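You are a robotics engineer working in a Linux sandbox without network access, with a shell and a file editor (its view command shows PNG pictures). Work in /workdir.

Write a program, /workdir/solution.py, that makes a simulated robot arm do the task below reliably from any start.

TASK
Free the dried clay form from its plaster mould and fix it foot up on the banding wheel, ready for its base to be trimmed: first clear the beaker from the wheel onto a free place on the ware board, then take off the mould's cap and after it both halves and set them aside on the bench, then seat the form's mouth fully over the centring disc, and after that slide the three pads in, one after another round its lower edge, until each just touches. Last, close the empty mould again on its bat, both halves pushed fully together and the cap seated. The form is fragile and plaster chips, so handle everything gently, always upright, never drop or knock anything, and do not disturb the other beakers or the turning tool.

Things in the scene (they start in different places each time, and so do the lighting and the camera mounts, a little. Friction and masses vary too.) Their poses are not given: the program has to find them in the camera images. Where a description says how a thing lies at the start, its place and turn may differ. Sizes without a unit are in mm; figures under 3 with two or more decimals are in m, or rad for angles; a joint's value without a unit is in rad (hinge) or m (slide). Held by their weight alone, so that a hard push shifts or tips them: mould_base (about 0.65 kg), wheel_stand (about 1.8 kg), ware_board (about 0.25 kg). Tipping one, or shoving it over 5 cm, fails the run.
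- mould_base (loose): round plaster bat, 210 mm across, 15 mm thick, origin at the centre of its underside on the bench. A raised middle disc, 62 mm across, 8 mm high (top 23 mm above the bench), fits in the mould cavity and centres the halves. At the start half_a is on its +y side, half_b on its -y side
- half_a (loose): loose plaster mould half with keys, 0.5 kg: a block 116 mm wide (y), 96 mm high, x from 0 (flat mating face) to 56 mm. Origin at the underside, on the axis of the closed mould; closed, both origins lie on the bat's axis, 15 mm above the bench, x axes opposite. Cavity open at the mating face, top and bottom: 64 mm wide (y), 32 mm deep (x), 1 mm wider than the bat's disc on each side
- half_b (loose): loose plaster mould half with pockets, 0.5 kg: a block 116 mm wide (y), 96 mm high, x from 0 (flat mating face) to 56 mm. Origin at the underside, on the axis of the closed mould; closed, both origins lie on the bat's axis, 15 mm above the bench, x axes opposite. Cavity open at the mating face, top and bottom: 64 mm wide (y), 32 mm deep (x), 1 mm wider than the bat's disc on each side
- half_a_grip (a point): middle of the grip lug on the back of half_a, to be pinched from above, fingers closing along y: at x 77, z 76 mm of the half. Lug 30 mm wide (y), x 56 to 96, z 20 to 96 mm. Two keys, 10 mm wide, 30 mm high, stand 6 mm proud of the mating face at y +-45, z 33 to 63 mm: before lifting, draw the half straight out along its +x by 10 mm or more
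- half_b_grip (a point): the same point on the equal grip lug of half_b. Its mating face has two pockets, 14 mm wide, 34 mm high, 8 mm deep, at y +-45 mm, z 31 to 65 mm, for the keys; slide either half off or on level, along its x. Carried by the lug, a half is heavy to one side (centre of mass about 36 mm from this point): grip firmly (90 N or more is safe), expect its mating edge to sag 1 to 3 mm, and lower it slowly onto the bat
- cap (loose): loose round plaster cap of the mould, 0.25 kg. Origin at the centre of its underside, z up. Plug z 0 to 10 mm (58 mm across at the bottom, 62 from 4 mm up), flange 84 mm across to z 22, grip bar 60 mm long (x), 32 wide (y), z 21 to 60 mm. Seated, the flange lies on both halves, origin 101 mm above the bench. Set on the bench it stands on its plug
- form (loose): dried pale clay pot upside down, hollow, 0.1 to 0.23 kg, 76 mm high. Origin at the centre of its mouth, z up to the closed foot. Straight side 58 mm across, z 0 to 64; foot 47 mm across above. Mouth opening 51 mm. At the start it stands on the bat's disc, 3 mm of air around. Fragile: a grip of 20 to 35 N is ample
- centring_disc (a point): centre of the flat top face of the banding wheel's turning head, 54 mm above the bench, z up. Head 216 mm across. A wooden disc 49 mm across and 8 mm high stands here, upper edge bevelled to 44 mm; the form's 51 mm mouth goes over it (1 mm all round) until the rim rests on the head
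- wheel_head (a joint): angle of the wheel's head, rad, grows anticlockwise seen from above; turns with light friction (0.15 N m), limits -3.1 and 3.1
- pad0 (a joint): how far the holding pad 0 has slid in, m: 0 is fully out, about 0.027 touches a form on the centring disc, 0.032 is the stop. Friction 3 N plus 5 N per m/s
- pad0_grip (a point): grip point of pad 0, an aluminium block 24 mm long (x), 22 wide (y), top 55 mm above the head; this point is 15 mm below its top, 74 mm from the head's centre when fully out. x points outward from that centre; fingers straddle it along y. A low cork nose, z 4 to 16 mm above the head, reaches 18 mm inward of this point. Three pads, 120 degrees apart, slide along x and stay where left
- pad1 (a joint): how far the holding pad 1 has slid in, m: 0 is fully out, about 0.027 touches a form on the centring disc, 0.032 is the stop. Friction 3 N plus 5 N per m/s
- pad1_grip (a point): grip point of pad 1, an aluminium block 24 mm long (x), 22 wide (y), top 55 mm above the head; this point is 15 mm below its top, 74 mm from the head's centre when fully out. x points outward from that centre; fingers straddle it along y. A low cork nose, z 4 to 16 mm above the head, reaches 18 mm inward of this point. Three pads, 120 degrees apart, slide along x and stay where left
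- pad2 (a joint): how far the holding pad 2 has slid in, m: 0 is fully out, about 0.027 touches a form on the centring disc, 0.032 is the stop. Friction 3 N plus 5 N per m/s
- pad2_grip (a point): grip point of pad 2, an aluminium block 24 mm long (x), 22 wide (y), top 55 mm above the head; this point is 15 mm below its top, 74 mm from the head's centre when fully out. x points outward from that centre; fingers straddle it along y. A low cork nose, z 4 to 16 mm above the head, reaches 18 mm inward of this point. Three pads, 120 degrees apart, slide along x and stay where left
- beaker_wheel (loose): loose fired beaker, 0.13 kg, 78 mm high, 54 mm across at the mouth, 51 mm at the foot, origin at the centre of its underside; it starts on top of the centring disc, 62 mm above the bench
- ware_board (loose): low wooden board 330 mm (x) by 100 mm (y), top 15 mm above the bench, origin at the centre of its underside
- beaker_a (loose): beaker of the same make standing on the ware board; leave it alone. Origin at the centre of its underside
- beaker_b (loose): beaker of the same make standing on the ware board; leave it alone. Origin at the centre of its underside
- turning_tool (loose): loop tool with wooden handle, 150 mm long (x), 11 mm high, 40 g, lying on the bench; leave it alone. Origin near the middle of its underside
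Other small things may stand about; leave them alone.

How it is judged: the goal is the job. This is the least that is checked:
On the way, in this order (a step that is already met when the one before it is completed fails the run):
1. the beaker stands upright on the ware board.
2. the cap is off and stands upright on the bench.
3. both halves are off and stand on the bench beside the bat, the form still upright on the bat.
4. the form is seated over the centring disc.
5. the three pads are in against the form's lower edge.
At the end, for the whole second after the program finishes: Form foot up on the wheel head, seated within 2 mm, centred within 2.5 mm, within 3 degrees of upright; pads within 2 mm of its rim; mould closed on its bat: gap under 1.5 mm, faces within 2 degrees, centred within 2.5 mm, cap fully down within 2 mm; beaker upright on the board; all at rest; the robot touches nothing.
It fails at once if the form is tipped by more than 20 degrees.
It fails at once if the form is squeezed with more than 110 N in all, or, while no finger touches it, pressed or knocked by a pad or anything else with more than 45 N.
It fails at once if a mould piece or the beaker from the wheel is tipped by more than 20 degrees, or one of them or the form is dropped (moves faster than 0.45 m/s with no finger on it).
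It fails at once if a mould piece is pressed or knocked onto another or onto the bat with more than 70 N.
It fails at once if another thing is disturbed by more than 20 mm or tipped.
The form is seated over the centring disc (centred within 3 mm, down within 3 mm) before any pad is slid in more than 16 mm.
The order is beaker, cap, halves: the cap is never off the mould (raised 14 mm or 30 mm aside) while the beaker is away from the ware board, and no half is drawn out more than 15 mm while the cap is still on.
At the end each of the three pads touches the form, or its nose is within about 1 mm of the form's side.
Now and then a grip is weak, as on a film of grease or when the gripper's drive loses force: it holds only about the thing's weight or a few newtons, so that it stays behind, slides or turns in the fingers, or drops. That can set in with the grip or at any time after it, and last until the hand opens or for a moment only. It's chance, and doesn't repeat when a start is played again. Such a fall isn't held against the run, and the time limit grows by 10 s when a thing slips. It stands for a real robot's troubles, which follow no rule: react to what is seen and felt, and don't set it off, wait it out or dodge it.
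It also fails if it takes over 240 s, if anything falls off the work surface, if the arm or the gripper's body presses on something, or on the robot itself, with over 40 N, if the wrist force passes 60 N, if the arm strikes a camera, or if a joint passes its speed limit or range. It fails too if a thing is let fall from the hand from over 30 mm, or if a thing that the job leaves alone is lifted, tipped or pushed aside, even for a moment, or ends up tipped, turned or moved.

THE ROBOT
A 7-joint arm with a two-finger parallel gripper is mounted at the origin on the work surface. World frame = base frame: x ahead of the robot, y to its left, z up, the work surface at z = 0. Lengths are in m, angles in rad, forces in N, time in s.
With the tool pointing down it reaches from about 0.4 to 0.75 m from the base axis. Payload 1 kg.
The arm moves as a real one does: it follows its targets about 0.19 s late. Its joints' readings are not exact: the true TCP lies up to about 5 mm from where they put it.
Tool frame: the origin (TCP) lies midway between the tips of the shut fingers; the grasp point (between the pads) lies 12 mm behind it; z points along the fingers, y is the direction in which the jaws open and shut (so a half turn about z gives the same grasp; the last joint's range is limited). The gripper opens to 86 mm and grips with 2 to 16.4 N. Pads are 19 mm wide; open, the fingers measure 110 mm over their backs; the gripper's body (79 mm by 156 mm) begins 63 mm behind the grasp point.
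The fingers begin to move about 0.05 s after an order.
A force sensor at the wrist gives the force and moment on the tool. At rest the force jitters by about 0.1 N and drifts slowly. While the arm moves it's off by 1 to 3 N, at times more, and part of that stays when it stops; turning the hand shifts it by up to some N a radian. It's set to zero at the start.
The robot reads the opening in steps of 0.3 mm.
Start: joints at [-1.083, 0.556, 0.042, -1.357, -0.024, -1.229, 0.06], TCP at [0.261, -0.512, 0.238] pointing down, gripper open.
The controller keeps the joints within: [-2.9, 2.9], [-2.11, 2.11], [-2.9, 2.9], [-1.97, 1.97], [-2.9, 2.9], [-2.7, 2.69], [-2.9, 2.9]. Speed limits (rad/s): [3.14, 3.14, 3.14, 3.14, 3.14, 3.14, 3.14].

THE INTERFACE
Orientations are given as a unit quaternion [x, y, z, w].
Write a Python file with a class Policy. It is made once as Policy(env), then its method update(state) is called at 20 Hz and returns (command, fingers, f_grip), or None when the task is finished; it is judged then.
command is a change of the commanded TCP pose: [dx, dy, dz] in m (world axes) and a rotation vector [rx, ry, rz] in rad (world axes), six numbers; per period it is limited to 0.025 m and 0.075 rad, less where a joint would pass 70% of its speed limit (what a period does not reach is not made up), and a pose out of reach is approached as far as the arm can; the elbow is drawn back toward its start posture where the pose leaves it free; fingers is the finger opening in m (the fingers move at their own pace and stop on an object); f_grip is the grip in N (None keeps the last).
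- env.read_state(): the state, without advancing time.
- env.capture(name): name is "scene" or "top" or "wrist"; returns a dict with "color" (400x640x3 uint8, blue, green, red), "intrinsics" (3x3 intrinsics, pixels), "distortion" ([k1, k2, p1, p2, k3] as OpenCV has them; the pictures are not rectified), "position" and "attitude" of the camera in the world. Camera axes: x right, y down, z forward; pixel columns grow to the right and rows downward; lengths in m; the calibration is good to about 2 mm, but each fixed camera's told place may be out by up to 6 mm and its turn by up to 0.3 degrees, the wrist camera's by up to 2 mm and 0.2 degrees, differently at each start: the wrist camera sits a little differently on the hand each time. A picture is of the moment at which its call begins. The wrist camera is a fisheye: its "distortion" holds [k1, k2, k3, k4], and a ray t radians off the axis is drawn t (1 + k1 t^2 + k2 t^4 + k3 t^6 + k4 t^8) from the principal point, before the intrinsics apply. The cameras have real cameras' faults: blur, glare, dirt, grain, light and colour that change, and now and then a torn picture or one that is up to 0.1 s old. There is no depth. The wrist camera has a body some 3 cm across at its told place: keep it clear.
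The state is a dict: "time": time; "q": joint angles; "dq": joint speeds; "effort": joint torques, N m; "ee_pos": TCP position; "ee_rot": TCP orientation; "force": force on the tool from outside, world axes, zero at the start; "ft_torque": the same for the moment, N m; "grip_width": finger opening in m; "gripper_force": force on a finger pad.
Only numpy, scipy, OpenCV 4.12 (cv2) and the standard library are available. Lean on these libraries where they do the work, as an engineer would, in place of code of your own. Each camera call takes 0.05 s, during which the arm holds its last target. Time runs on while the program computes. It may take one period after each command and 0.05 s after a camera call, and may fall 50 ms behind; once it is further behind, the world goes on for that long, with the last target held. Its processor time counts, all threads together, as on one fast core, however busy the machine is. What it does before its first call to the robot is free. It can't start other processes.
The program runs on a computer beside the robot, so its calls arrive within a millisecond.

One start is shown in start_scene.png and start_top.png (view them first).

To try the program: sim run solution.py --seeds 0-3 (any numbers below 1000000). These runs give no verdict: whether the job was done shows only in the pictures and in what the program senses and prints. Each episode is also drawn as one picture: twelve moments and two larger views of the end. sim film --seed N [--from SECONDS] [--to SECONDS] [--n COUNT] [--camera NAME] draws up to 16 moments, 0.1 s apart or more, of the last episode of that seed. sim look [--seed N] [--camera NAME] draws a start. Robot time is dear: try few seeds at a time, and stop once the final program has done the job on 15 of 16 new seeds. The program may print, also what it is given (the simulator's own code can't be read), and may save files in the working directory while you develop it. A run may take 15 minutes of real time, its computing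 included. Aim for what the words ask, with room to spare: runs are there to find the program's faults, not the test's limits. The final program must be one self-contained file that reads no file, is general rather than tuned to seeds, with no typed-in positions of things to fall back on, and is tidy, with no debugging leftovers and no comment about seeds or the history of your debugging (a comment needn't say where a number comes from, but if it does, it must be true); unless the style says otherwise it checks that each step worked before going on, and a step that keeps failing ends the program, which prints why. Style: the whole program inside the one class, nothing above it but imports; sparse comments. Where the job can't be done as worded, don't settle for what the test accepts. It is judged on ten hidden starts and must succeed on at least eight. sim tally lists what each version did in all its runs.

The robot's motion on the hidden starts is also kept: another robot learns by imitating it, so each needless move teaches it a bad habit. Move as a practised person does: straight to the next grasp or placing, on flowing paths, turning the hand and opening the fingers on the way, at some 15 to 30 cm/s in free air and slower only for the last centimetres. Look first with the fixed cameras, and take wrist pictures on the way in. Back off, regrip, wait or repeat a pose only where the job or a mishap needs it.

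View /workdir/start_scene.png

View /workdir/start_top.png

```bash
cd /workdir; ls -la; sim --help; sim run --help; sim look --help; sim film --help; nproc; python3 -c "import sys,numpy,scipy,cv2;print(sys.version,numpy.__version__,scipy.__version__,cv2.__version__)"; pip list 2>/dev/null
```

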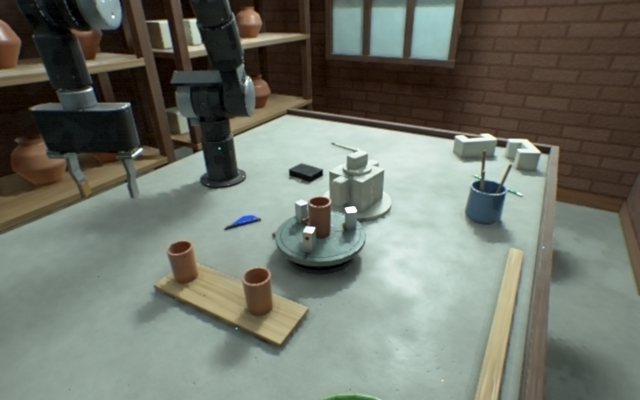

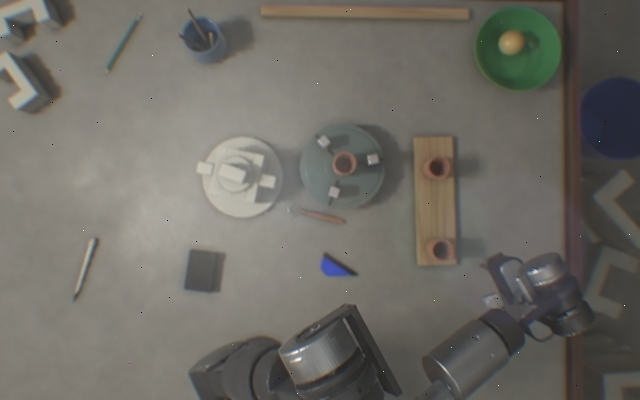

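```text
total 512
drwxr-xr-x  3 agent agent   4096 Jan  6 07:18 .
drwxr-xr-x 23 root  root    4096 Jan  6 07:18 ..
drwxr-xr-x  2 agent agent   4096 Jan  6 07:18 pics
-rw-r--r--  1 agent agent 288603 Jan  1  1970 start_scene.png
-rw-r--r--  1 agent agent 218930 Jan  1  1970 start_top.png
usage: sim [-h] {run,look,film,tally} ...

positional arguments:
  {run,look,film,tally}

options:
  -h, --help            show this help message and exit
usage: sim run [-h] [--seeds SEEDS] [--film] program

positional arguments:
  program

options:
  -h, --help     show this help message and exit
  --seeds SEEDS
  --film
usage: sim look [-h] [--seed SEED] [--camera CAMERA]

options:
  -h, --help       show this help message and exit
  --seed SEED
  --camera CAMERA
usage: sim film [-h] [--seed SEED] [--from START] [--to STOP] [--n N]
                [--camera CAMERA]

options:
  -h, --help       show this help message and exit
  --seed SEED
  --from START
  --to STOP
  --n N
  --camera CAMERA
4
3.13.15 (main, Aug  5 2026, 12:25:43) [GCC 15.3.0] 2.3.5 1.16.1 4.12.0
```

```bash
cd /workdir; ls pics; for s in 1 2 3; do sim look --seed $s --camera top; done; sim look --seed 1 --camera wrist; sim look --seed 1; ls pics; sim tally
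```

```text
picture: /workdir/pics/look_1.png
picture: /workdir/pics/look_2.png
picture: /workdir/pics/look_3.png
picture: /workdir/pics/look_4.png
picture: /workdir/pics/look_5.png
look_1.png
look_2.png
look_3.png
look_4.png
look_5.png
no runs yet
```

View /workdir/pics/look_1.png

View /workdir/pics/look_2.png

View /workdir/pics/look_3.png

View /workdir/pics/look_4.png

View /workdir/pics/look_5.png

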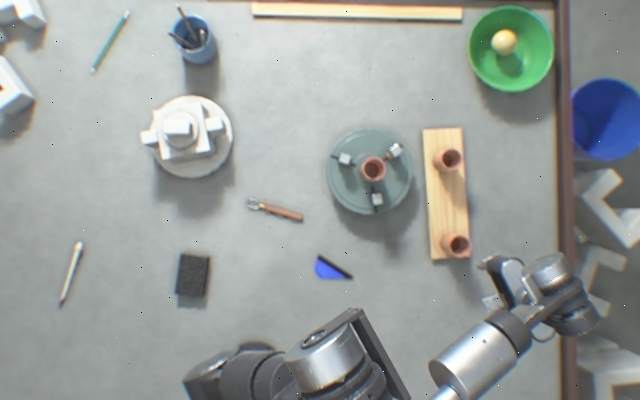

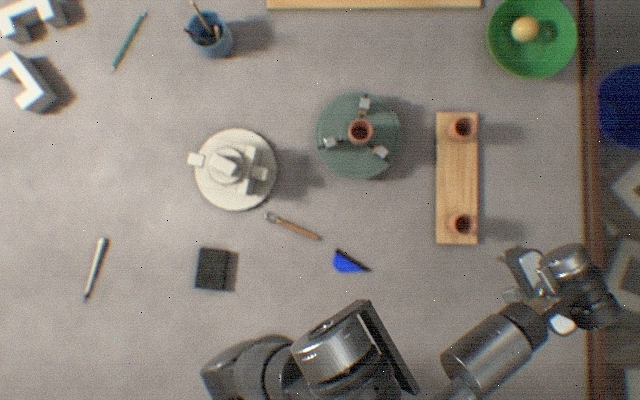

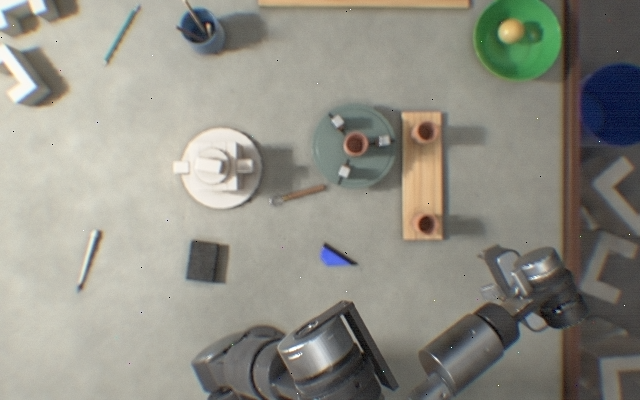

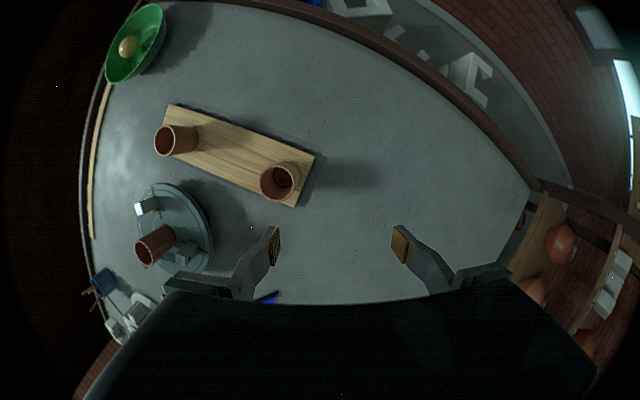

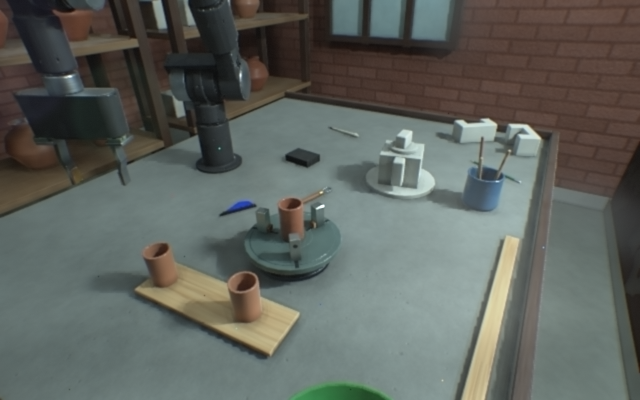

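```bash
mkdir -p /workdir/dev /workdir/data; cd /workdir; cat > dev/grab.py <<'E'
import numpy as np, pickle, time, os
class Policy:
    def __init__(s, env): s.env=env
    def update(s, st):
        d={'state':st}
        for n in ('top','scene','wrist'):
            d[n]=[s.env.capture(n) for _ in range(3)]
        k=len([f for f in os.listdir('/workdir/data') if f.startswith('start')])
        pickle.dump(d,open('/workdir/data/start_%d.pkl'%int(abs(d['top'][0]['position'][0])*1e7),'wb'))
        print(st)
        for n in ('top','scene','wrist'):
            print(n,{k:v for k,v in d[n][0].items() if k!='color'})
        return None
E
time sim run dev/grab.py --seeds 0-1; ls data
```

```text
seed 0: ran (1.75 s)
  peaks (forces smoothed over 0.04 s; joint_speed as a share of its limit): {'wrist_N': 0.15, 'joint_speed': 0.0}
  printed:
    {'time': 0.0, 'q': array([-1.08349897,  0.55586994,  0.04353433, -1.365449  , -0.02161467,
           -1.2292722 ,  0.06030606]), 'dq': array([-0.0067764 , -0.00131974, -0.00455636, -0.00058025, -0.0012571 ,
            0.0035102 ,  0.00059122]), 'effort': array([-7.80817616e-02, -4.00822286e+01, -1.69913374e+00,  9.00101494e+00,
           -6.33711576e-01, -2.78501371e-02,  5.93840758e-03]), 'ee_pos': array([ 0.26017388, -0.50875293,  0.23546955]), 'ee_rot': array([ 0.85267438, -0.52242383, -0.00311575, -0.00316812]), 'force': array([0., 0., 0.]), 'ft_torque': array([-0.00261081, -0.00168877, -0.00392707]), 'gripper_force': 0.0, 'grip_width': 0.085624}
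    top {'intrinsics': array([[490.84,   0.  , 316.42],
           [  0.  , 490.84, 177.2 ],
           [  0.  ,   0.  ,   1.  ]]), 'distortion': array([0., 0., 0., 0., 0.]), 'position': array([ 0.40898614, -0.13481804,  1.27552297]), 'attitude': array([ 0.71066964, -0.70283235,  0.02160866, -0.02254806])}
    scene {'intrinsics': array([[365.28888889,   0.        , 319.5       ],
           [  0.        , 365.28888889, 199.5       ],
           [  0.        ,   0.        ,   1.        ]]), 'distortion': array([-0.05,  0.06,  0.  ,  0.  ,  0.  ]), 'position': array([ 0.92065448, -0.82085379,  0.53920318]), 'attitude': array([ 0.82659632,  0.24812511, -0.14277395, -0.48454933])}
    wrist {'intrinsics': array([[213. ,   0. , 319.5],
           [  0. , 213.1, 199.5],
           [  0. ,   0. ,   1. ]]), 'distortion': array([-0.0129, -0.0052,  0.    ,  0.    ]), 'position': array([ 0.30278929, -0.56273958,  0.37829671]), 'attitude': array([-0.23167407,  0.96404813,  0.12681586, -0.02925846])}
seed 1: ran (1.75 s)
  peaks (forces smoothed over 0.04 s; joint_speed as a share of its limit): {'wrist_N': 0.15, 'joint_speed': 0.0}
  printed:
    {'time': 0.0, 'q': array([-1.08349594,  0.55587271,  0.0435301 , -1.36545202, -0.02161382,
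           -1.22926419,  0.06030007]), 'dq': array([-0.00647101, -0.00054416, -0.00057198,  0.00122641, -0.00099496,
            0.001925  ,  0.00118953]), 'effort': array([-7.72501838e-02, -4.00760408e+01, -1.69615907e+00,  9.00838074e+00,
           -6.28199626e-01, -2.54736156e-02,  5.84152438e-03]), 'ee_pos': array([ 0.26017412, -0.50875357,  0.23546714]), 'ee_rot': array([ 0.85267574, -0.52242163, -0.0031151 , -0.00316707]), 'force': array([0., 0., 0.]), 'ft_torque': array([ 0.00387527, -0.00886645,  0.00262323]), 'gripper_force': 0.0, 'grip_width': 0.085624}
    top {'intrinsics': array([[490.84,   0.  , 316.42],
           [  0.  , 490.84, 177.2 ],
           [  0.  ,   0.  ,   1.  ]]), 'distortion': array([0., 0., 0., 0., 0.]), 'position': array([ 0.40834569, -0.11414207,  1.25741068]), 'attitude': array([ 0.7120028 , -0.70132978,  0.03123546, -0.01459135])}
    scene {'intrinsics': array([[365.28888889,   0.        , 319.5       ],
           [  0.        , 365.28888889, 199.5       ],
           [  0.        ,   0.        ,   1.        ]]), 'distortion': array([-0.05,  0.06,  0.  ,  0.  ,  0.  ]), 'position': array([ 0.90480532, -0.80010572,  0.53964123]), 'attitude': array([ 0.84036957,  0.22982372, -0.13861812, -0.47089814])}
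    wrist {'intrinsics': array([[213. ,   0. , 319.5],
           [  0. , 213.1, 199.5],
           [  0. ,   0. ,   1. ]]), 'distortion': array([-0.0129, -0.0052,  0.    ,  0.    ]), 'position': array([ 0.30270967, -0.56278503,  0.37830861]), 'attitude': array([-0.23160835,  0.96406585,  0.12679561, -0.02928298])}
2 run
start_4083456.pkl
start_4089861.pkl

real	0m7.879s
user	0m0.028s
sys	0m0.012s
```

```bash
cd /workdir; sed -i '/print/d;/for n in (.top.,.scene.,.wrist.):$/{x;s/^/x/;/xx/{x;d};x}' dev/grab.py; cat > dev/grab.py <<'E'
import numpy as np, pickle
class Policy:
    def __init__(s, env): s.env=env
    def update(s, st):
        d={'state':st}
        for n in ('top','scene','wrist'):
            d[n]=[s.env.capture(n) for _ in range(3)]
        k=int(abs(d['top'][0]['position'][0])*1e7)
        pickle.dump(d,open('/workdir/data/start_%d.pkl'%k,'wb'))
        print('ID',k)
        return None
E
mv data/start_4089861.pkl data/s0.pkl; mv data/start_4083456.pkl data/s1.pkl
sim run dev/grab.py --seeds 2-19 > dev/o.txt; python3 - <<'E'
import re,os
t=open('/workdir/dev/o.txt').read()
for s,k in re.findall(r'seed (\d+):.*?ID (\d+)',t,re.S): os.rename(f'/workdir/data/start_{k}.pkl',f'/workdir/data/s{s}.pkl')
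E
ls data pics
cat > dev/u.py <<'E'
import pickle,cv2,numpy as np
from scipy.spatial.transform import Rotation as R
def load(s): return pickle.load(open(f'/workdir/data/s{s}.pkl','rb'))
def proj(c,P):
    Q=(np.asarray(P,float)-c['position'])@R.from_quat(c['attitude']).as_matrix()
    K=c['intrinsics'];d=c['distortion']
    if len(d)==4:
        r=np.hypot(Q[...,0],Q[...,1]);t=np.arctan2(r,Q[...,2]);s=t*(1+d[0]*t**2+d[1]*t**4)/np.maximum(r,1e-9)
        u=Q[...,:2]*s[...,None]
    else:
        u=Q[...,:2]/Q[...,2:];r2=(u**2).sum(-1,keepdims=True);u=u*(1+d[0]*r2+d[1]*r2**2)
    return u*[K[0,0],K[1,1]]+K[:2,2]
def ortho(c,z,x0=.2,x1=.85,y0=-.6,y1=.5,res=.002):
    X,Y=np.meshgrid(np.arange(x1,x0,-res),np.arange(y1,y0,-res),indexing='ij')
    uv=proj(c,np.stack([X,Y,0*X+z],-1)).astype(np.float32)
    return cv2.remap(c['color'],uv[...,0],uv[...,1],cv2.INTER_CUBIC)
E
cd dev; python3 - <<'E'
from u import *
ims=[]
for s in range(20):
    im=ortho(load(s)['top'][0],0.02,res=.0025)
    for x in np.arange(.2,.85,.1): cv2.line(im,(0,int((.85-x)/.0025)),(8,int((.85-x)/.0025)),(0,0,255))
    for y in np.arange(-.6,.5,.1): cv2.line(im,(int((.5-y)/.0025),0),(int((.5-y)/.0025),8),(0,0,255))
    cv2.putText(im,str(s),(10,250),0,.7,(0,255,255),2)
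    ims.append(im)
cv2.imwrite('../pics/a.png',np.vstack([np.hstack(ims[i:i+4]) for i in range(0,20,4)]))
E
```

View /workdir/pics/a.png

```text
data:
s0.pkl
s1.pkl
s10.pkl
s11.pkl
s12.pkl
s13.pkl
s14.pkl
s15.pkl
s16.pkl
s17.pkl
s18.pkl
s19.pkl
s2.pkl
s3.pkl
s4.pkl
s5.pkl
s6.pkl
s7.pkl
s8.pkl
s9.pkl

pics:
look_1.png
look_2.png
look_3.png
look_4.png
look_5.png
```

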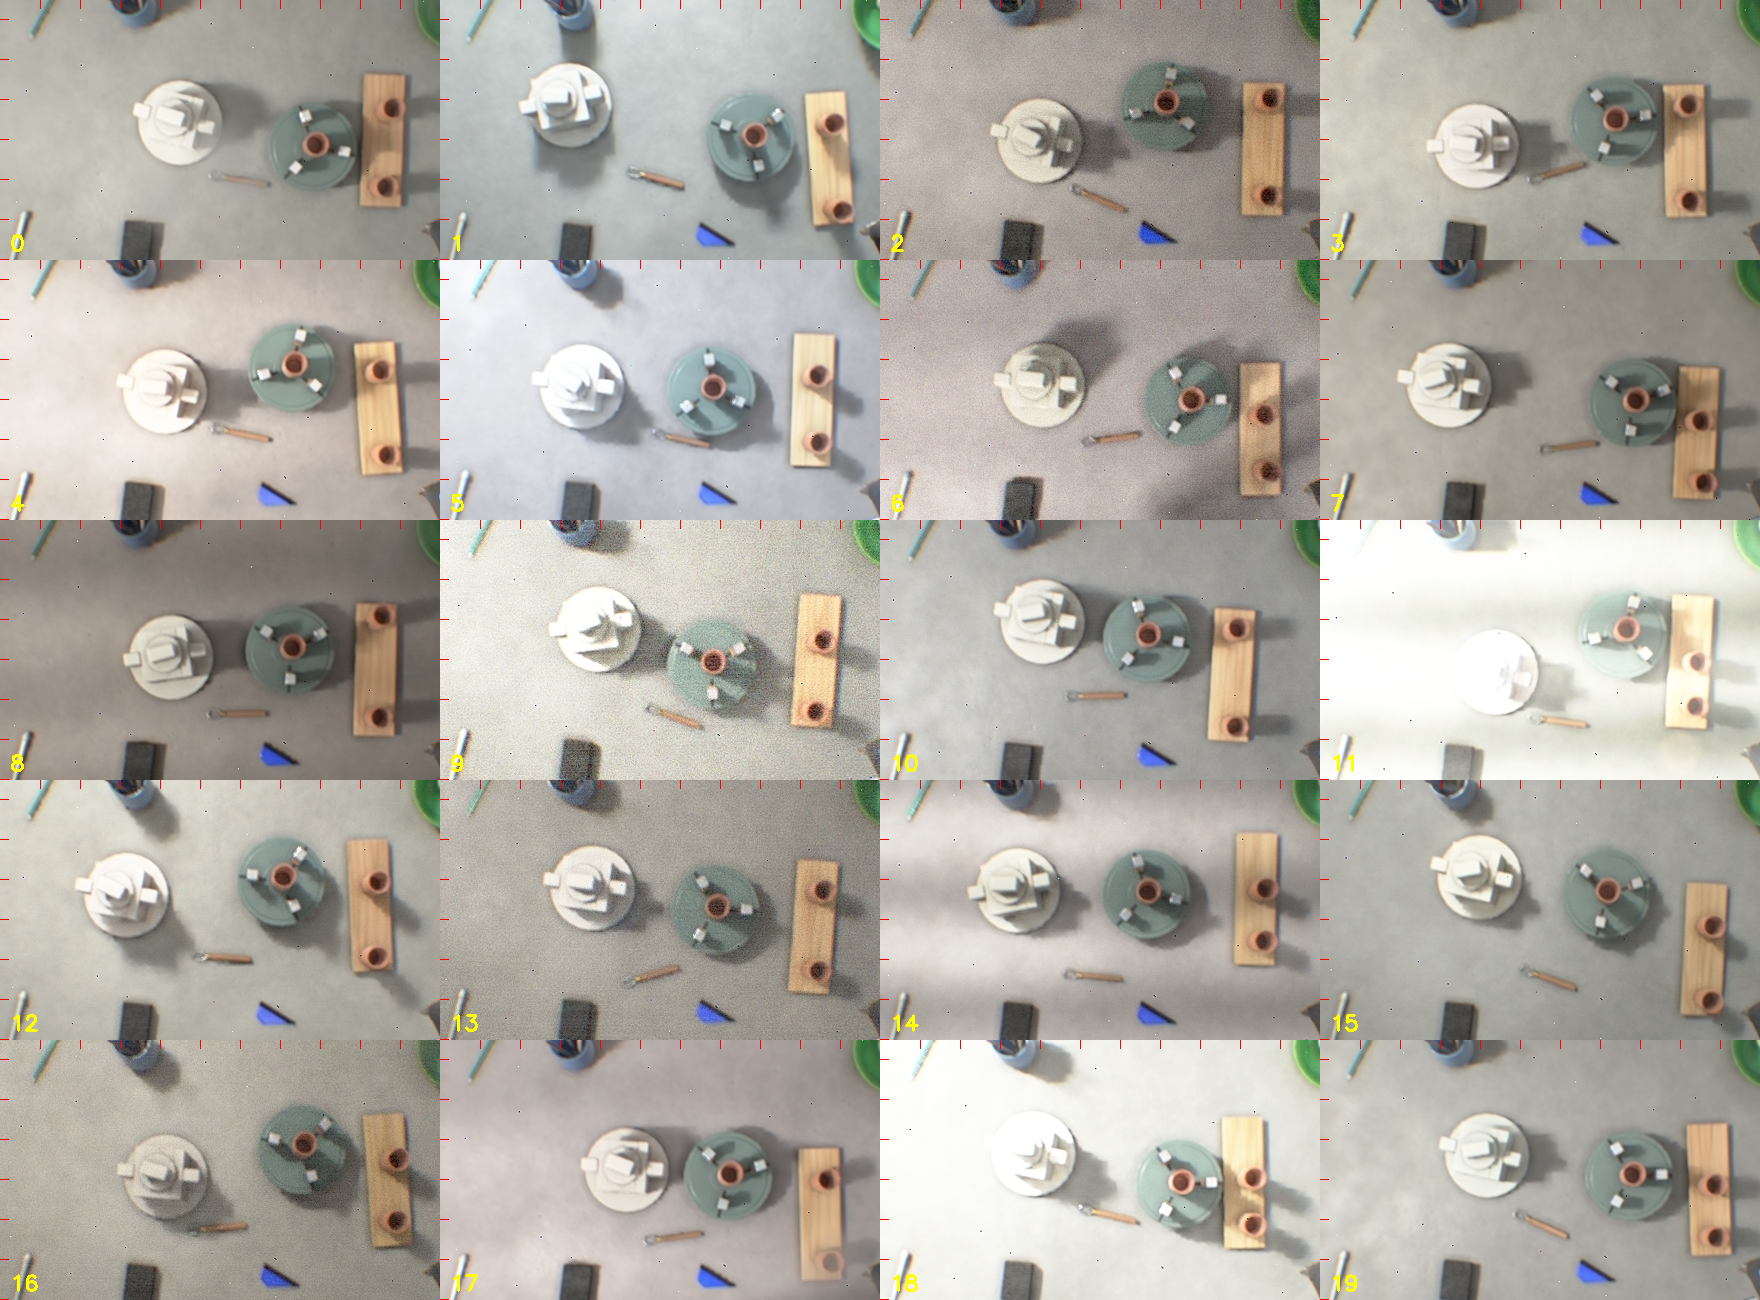

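```bash
cd /workdir/dev; python3 - <<'E'
from u import *
rows=[]
for s in (11,18,9,6):
    d=load(s); rows.append(np.hstack([d[n][0]['color'] for n in ('top','scene','wrist')]))
cv2.imwrite('../pics/a.png',np.vstack(rows))
for s in range(8):
    d=load(s);st=d['state'];c=d['wrist'][0];Rt=R.from_quat(st['ee_rot'])
    print(Rt.inv().apply(c['position']-st['ee_pos']).round(4),(Rt.inv()*R.from_quat(c['attitude'])).as_euler('ZYX',degrees=True).round(2), st['ee_pos'].round(4))
print((Rt.inv()*R.from_quat(c['attitude'])).as_matrix().round(3)); print(Rt.as_matrix().round(3))
E
```

View /workdir/pics/a.png

```text
[ 0.0662 -0.0138 -0.1434] [ 9.000e+01 -1.000e-02 -1.446e+01] [ 0.2602 -0.5088  0.2355]
[ 0.0662 -0.0137 -0.1434] [ 9.001e+01 -1.000e-02 -1.446e+01] [ 0.2602 -0.5088  0.2355]
[ 0.0662 -0.0138 -0.1434] [ 9.000e+01 -1.000e-02 -1.446e+01] [ 0.2602 -0.5088  0.2355]
[ 0.0662 -0.0138 -0.1434] [ 9.000e+01 -1.000e-02 -1.446e+01] [ 0.2602 -0.5088  0.2355]
[ 0.0662 -0.0137 -0.1434] [ 9.001e+01 -1.000e-02 -1.446e+01] [ 0.2602 -0.5088  0.2355]
[ 0.0662 -0.0137 -0.1434] [ 9.001e+01 -1.000e-02 -1.446e+01] [ 0.2602 -0.5088  0.2355]
[ 0.0662 -0.0138 -0.1434] [ 9.000e+01 -1.000e-02 -1.446e+01] [ 0.2602 -0.5088  0.2355]
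[ 0.0662 -0.0138 -0.1434] [ 9.000e+01 -1.000e-02 -1.446e+01] [ 0.2602 -0.5088  0.2355]
[[-0.    -0.968 -0.25 ]
 [ 1.     0.    -0.   ]
 [ 0.    -0.25   0.968]]
[[ 0.454 -0.891 -0.002]
 [-0.891 -0.454  0.009]
 [-0.009 -0.002 -1.   ]]
```

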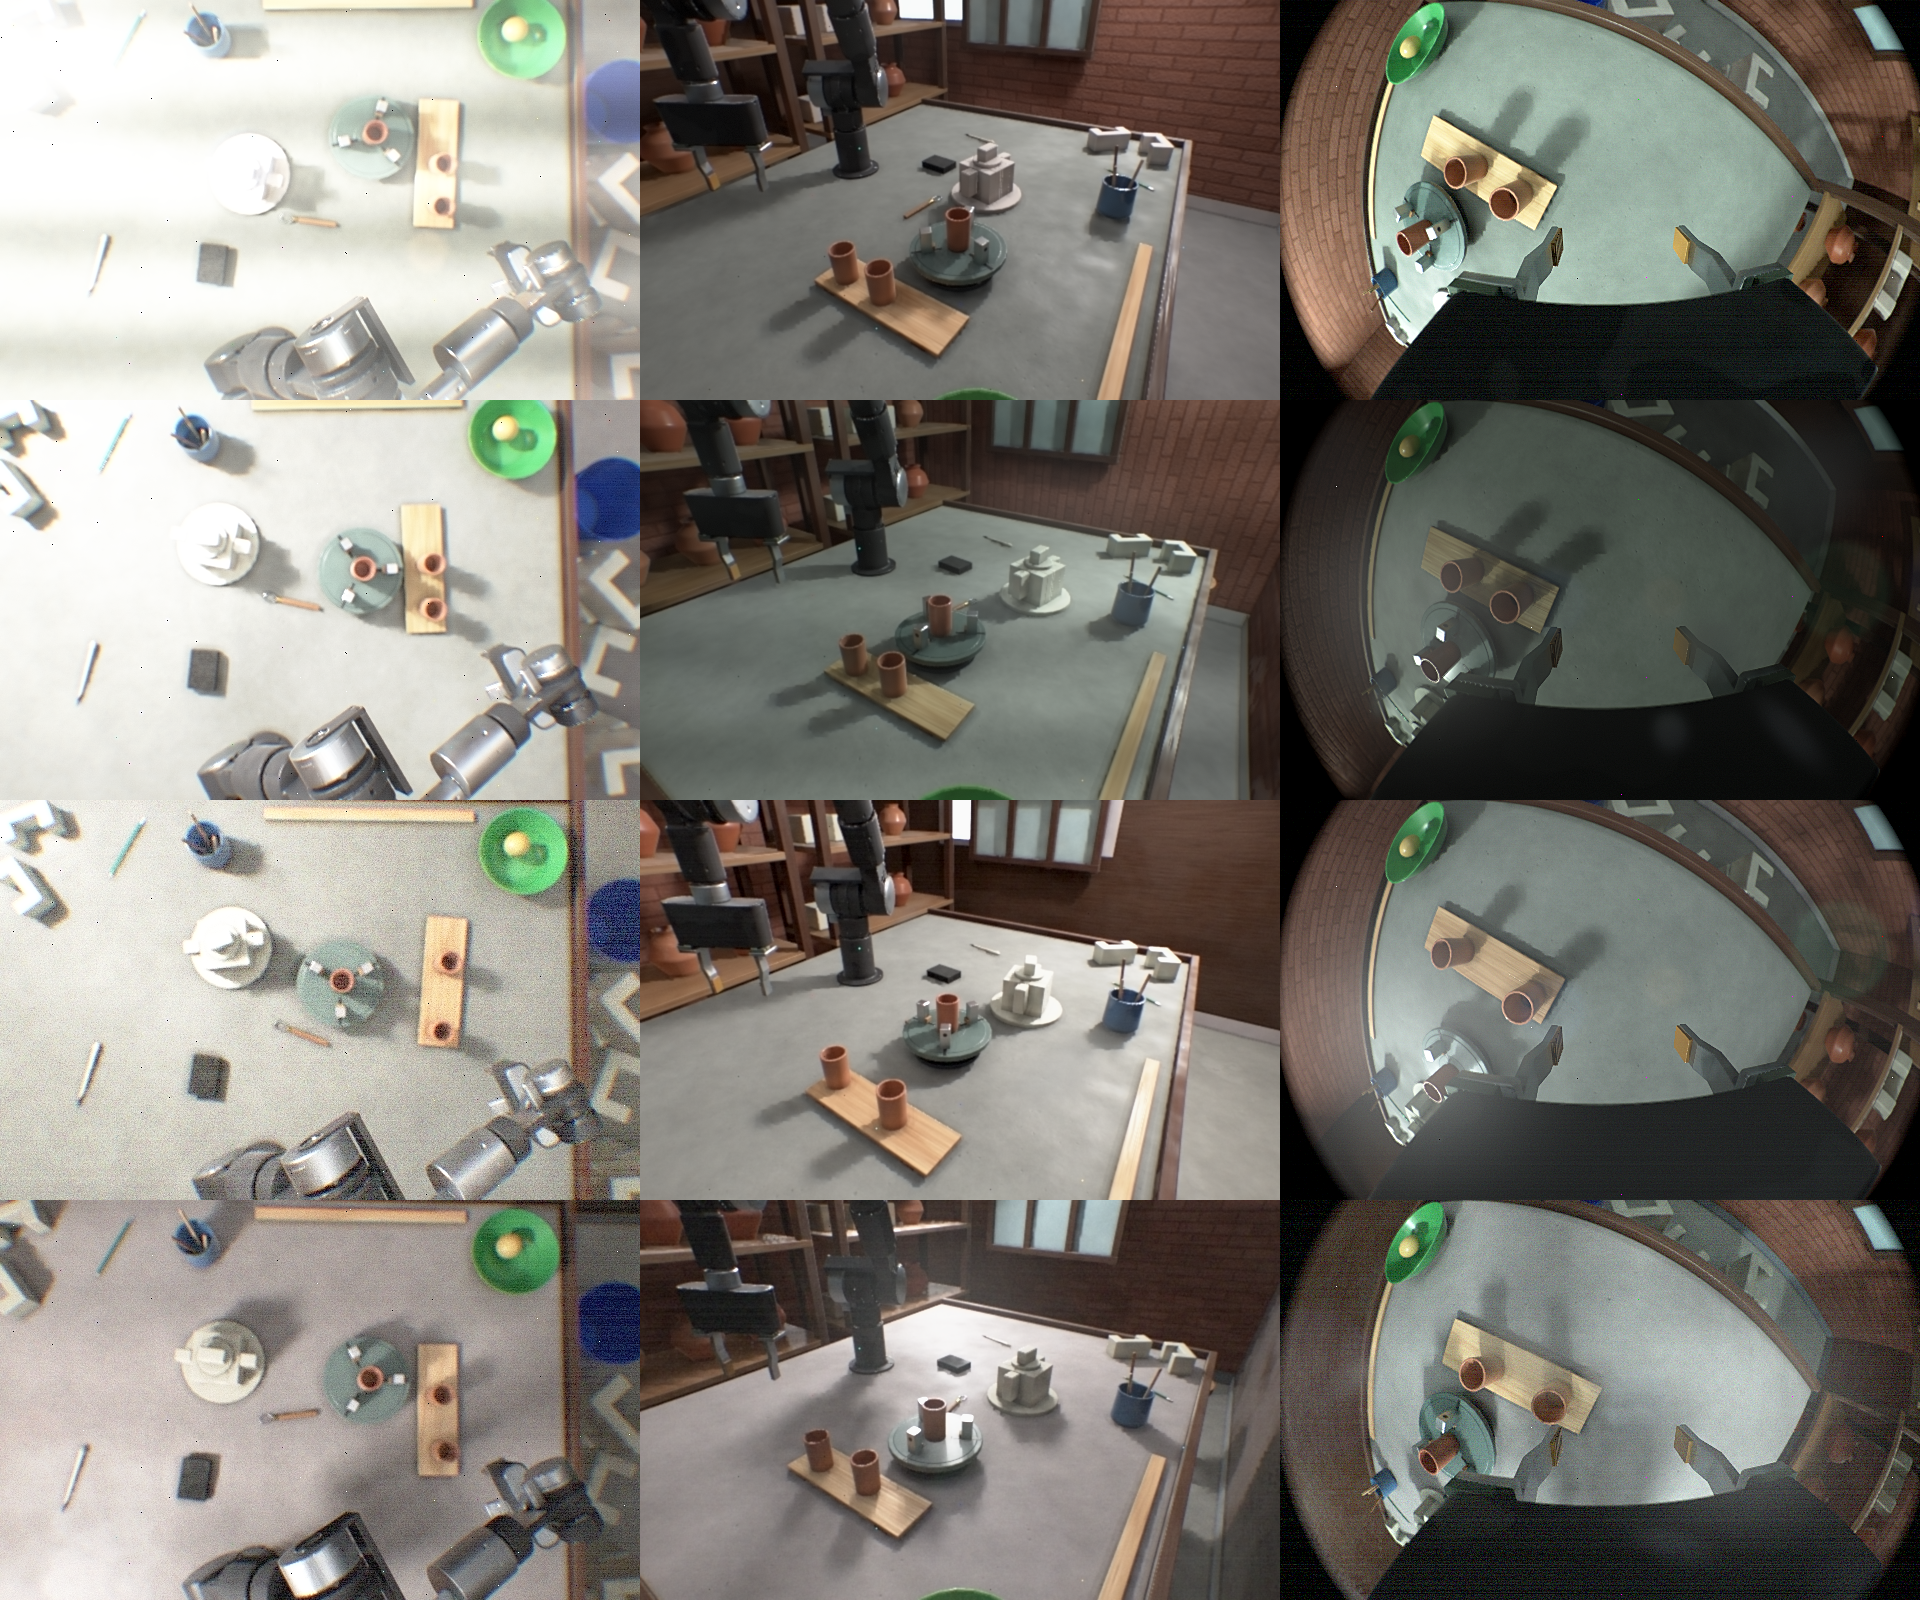

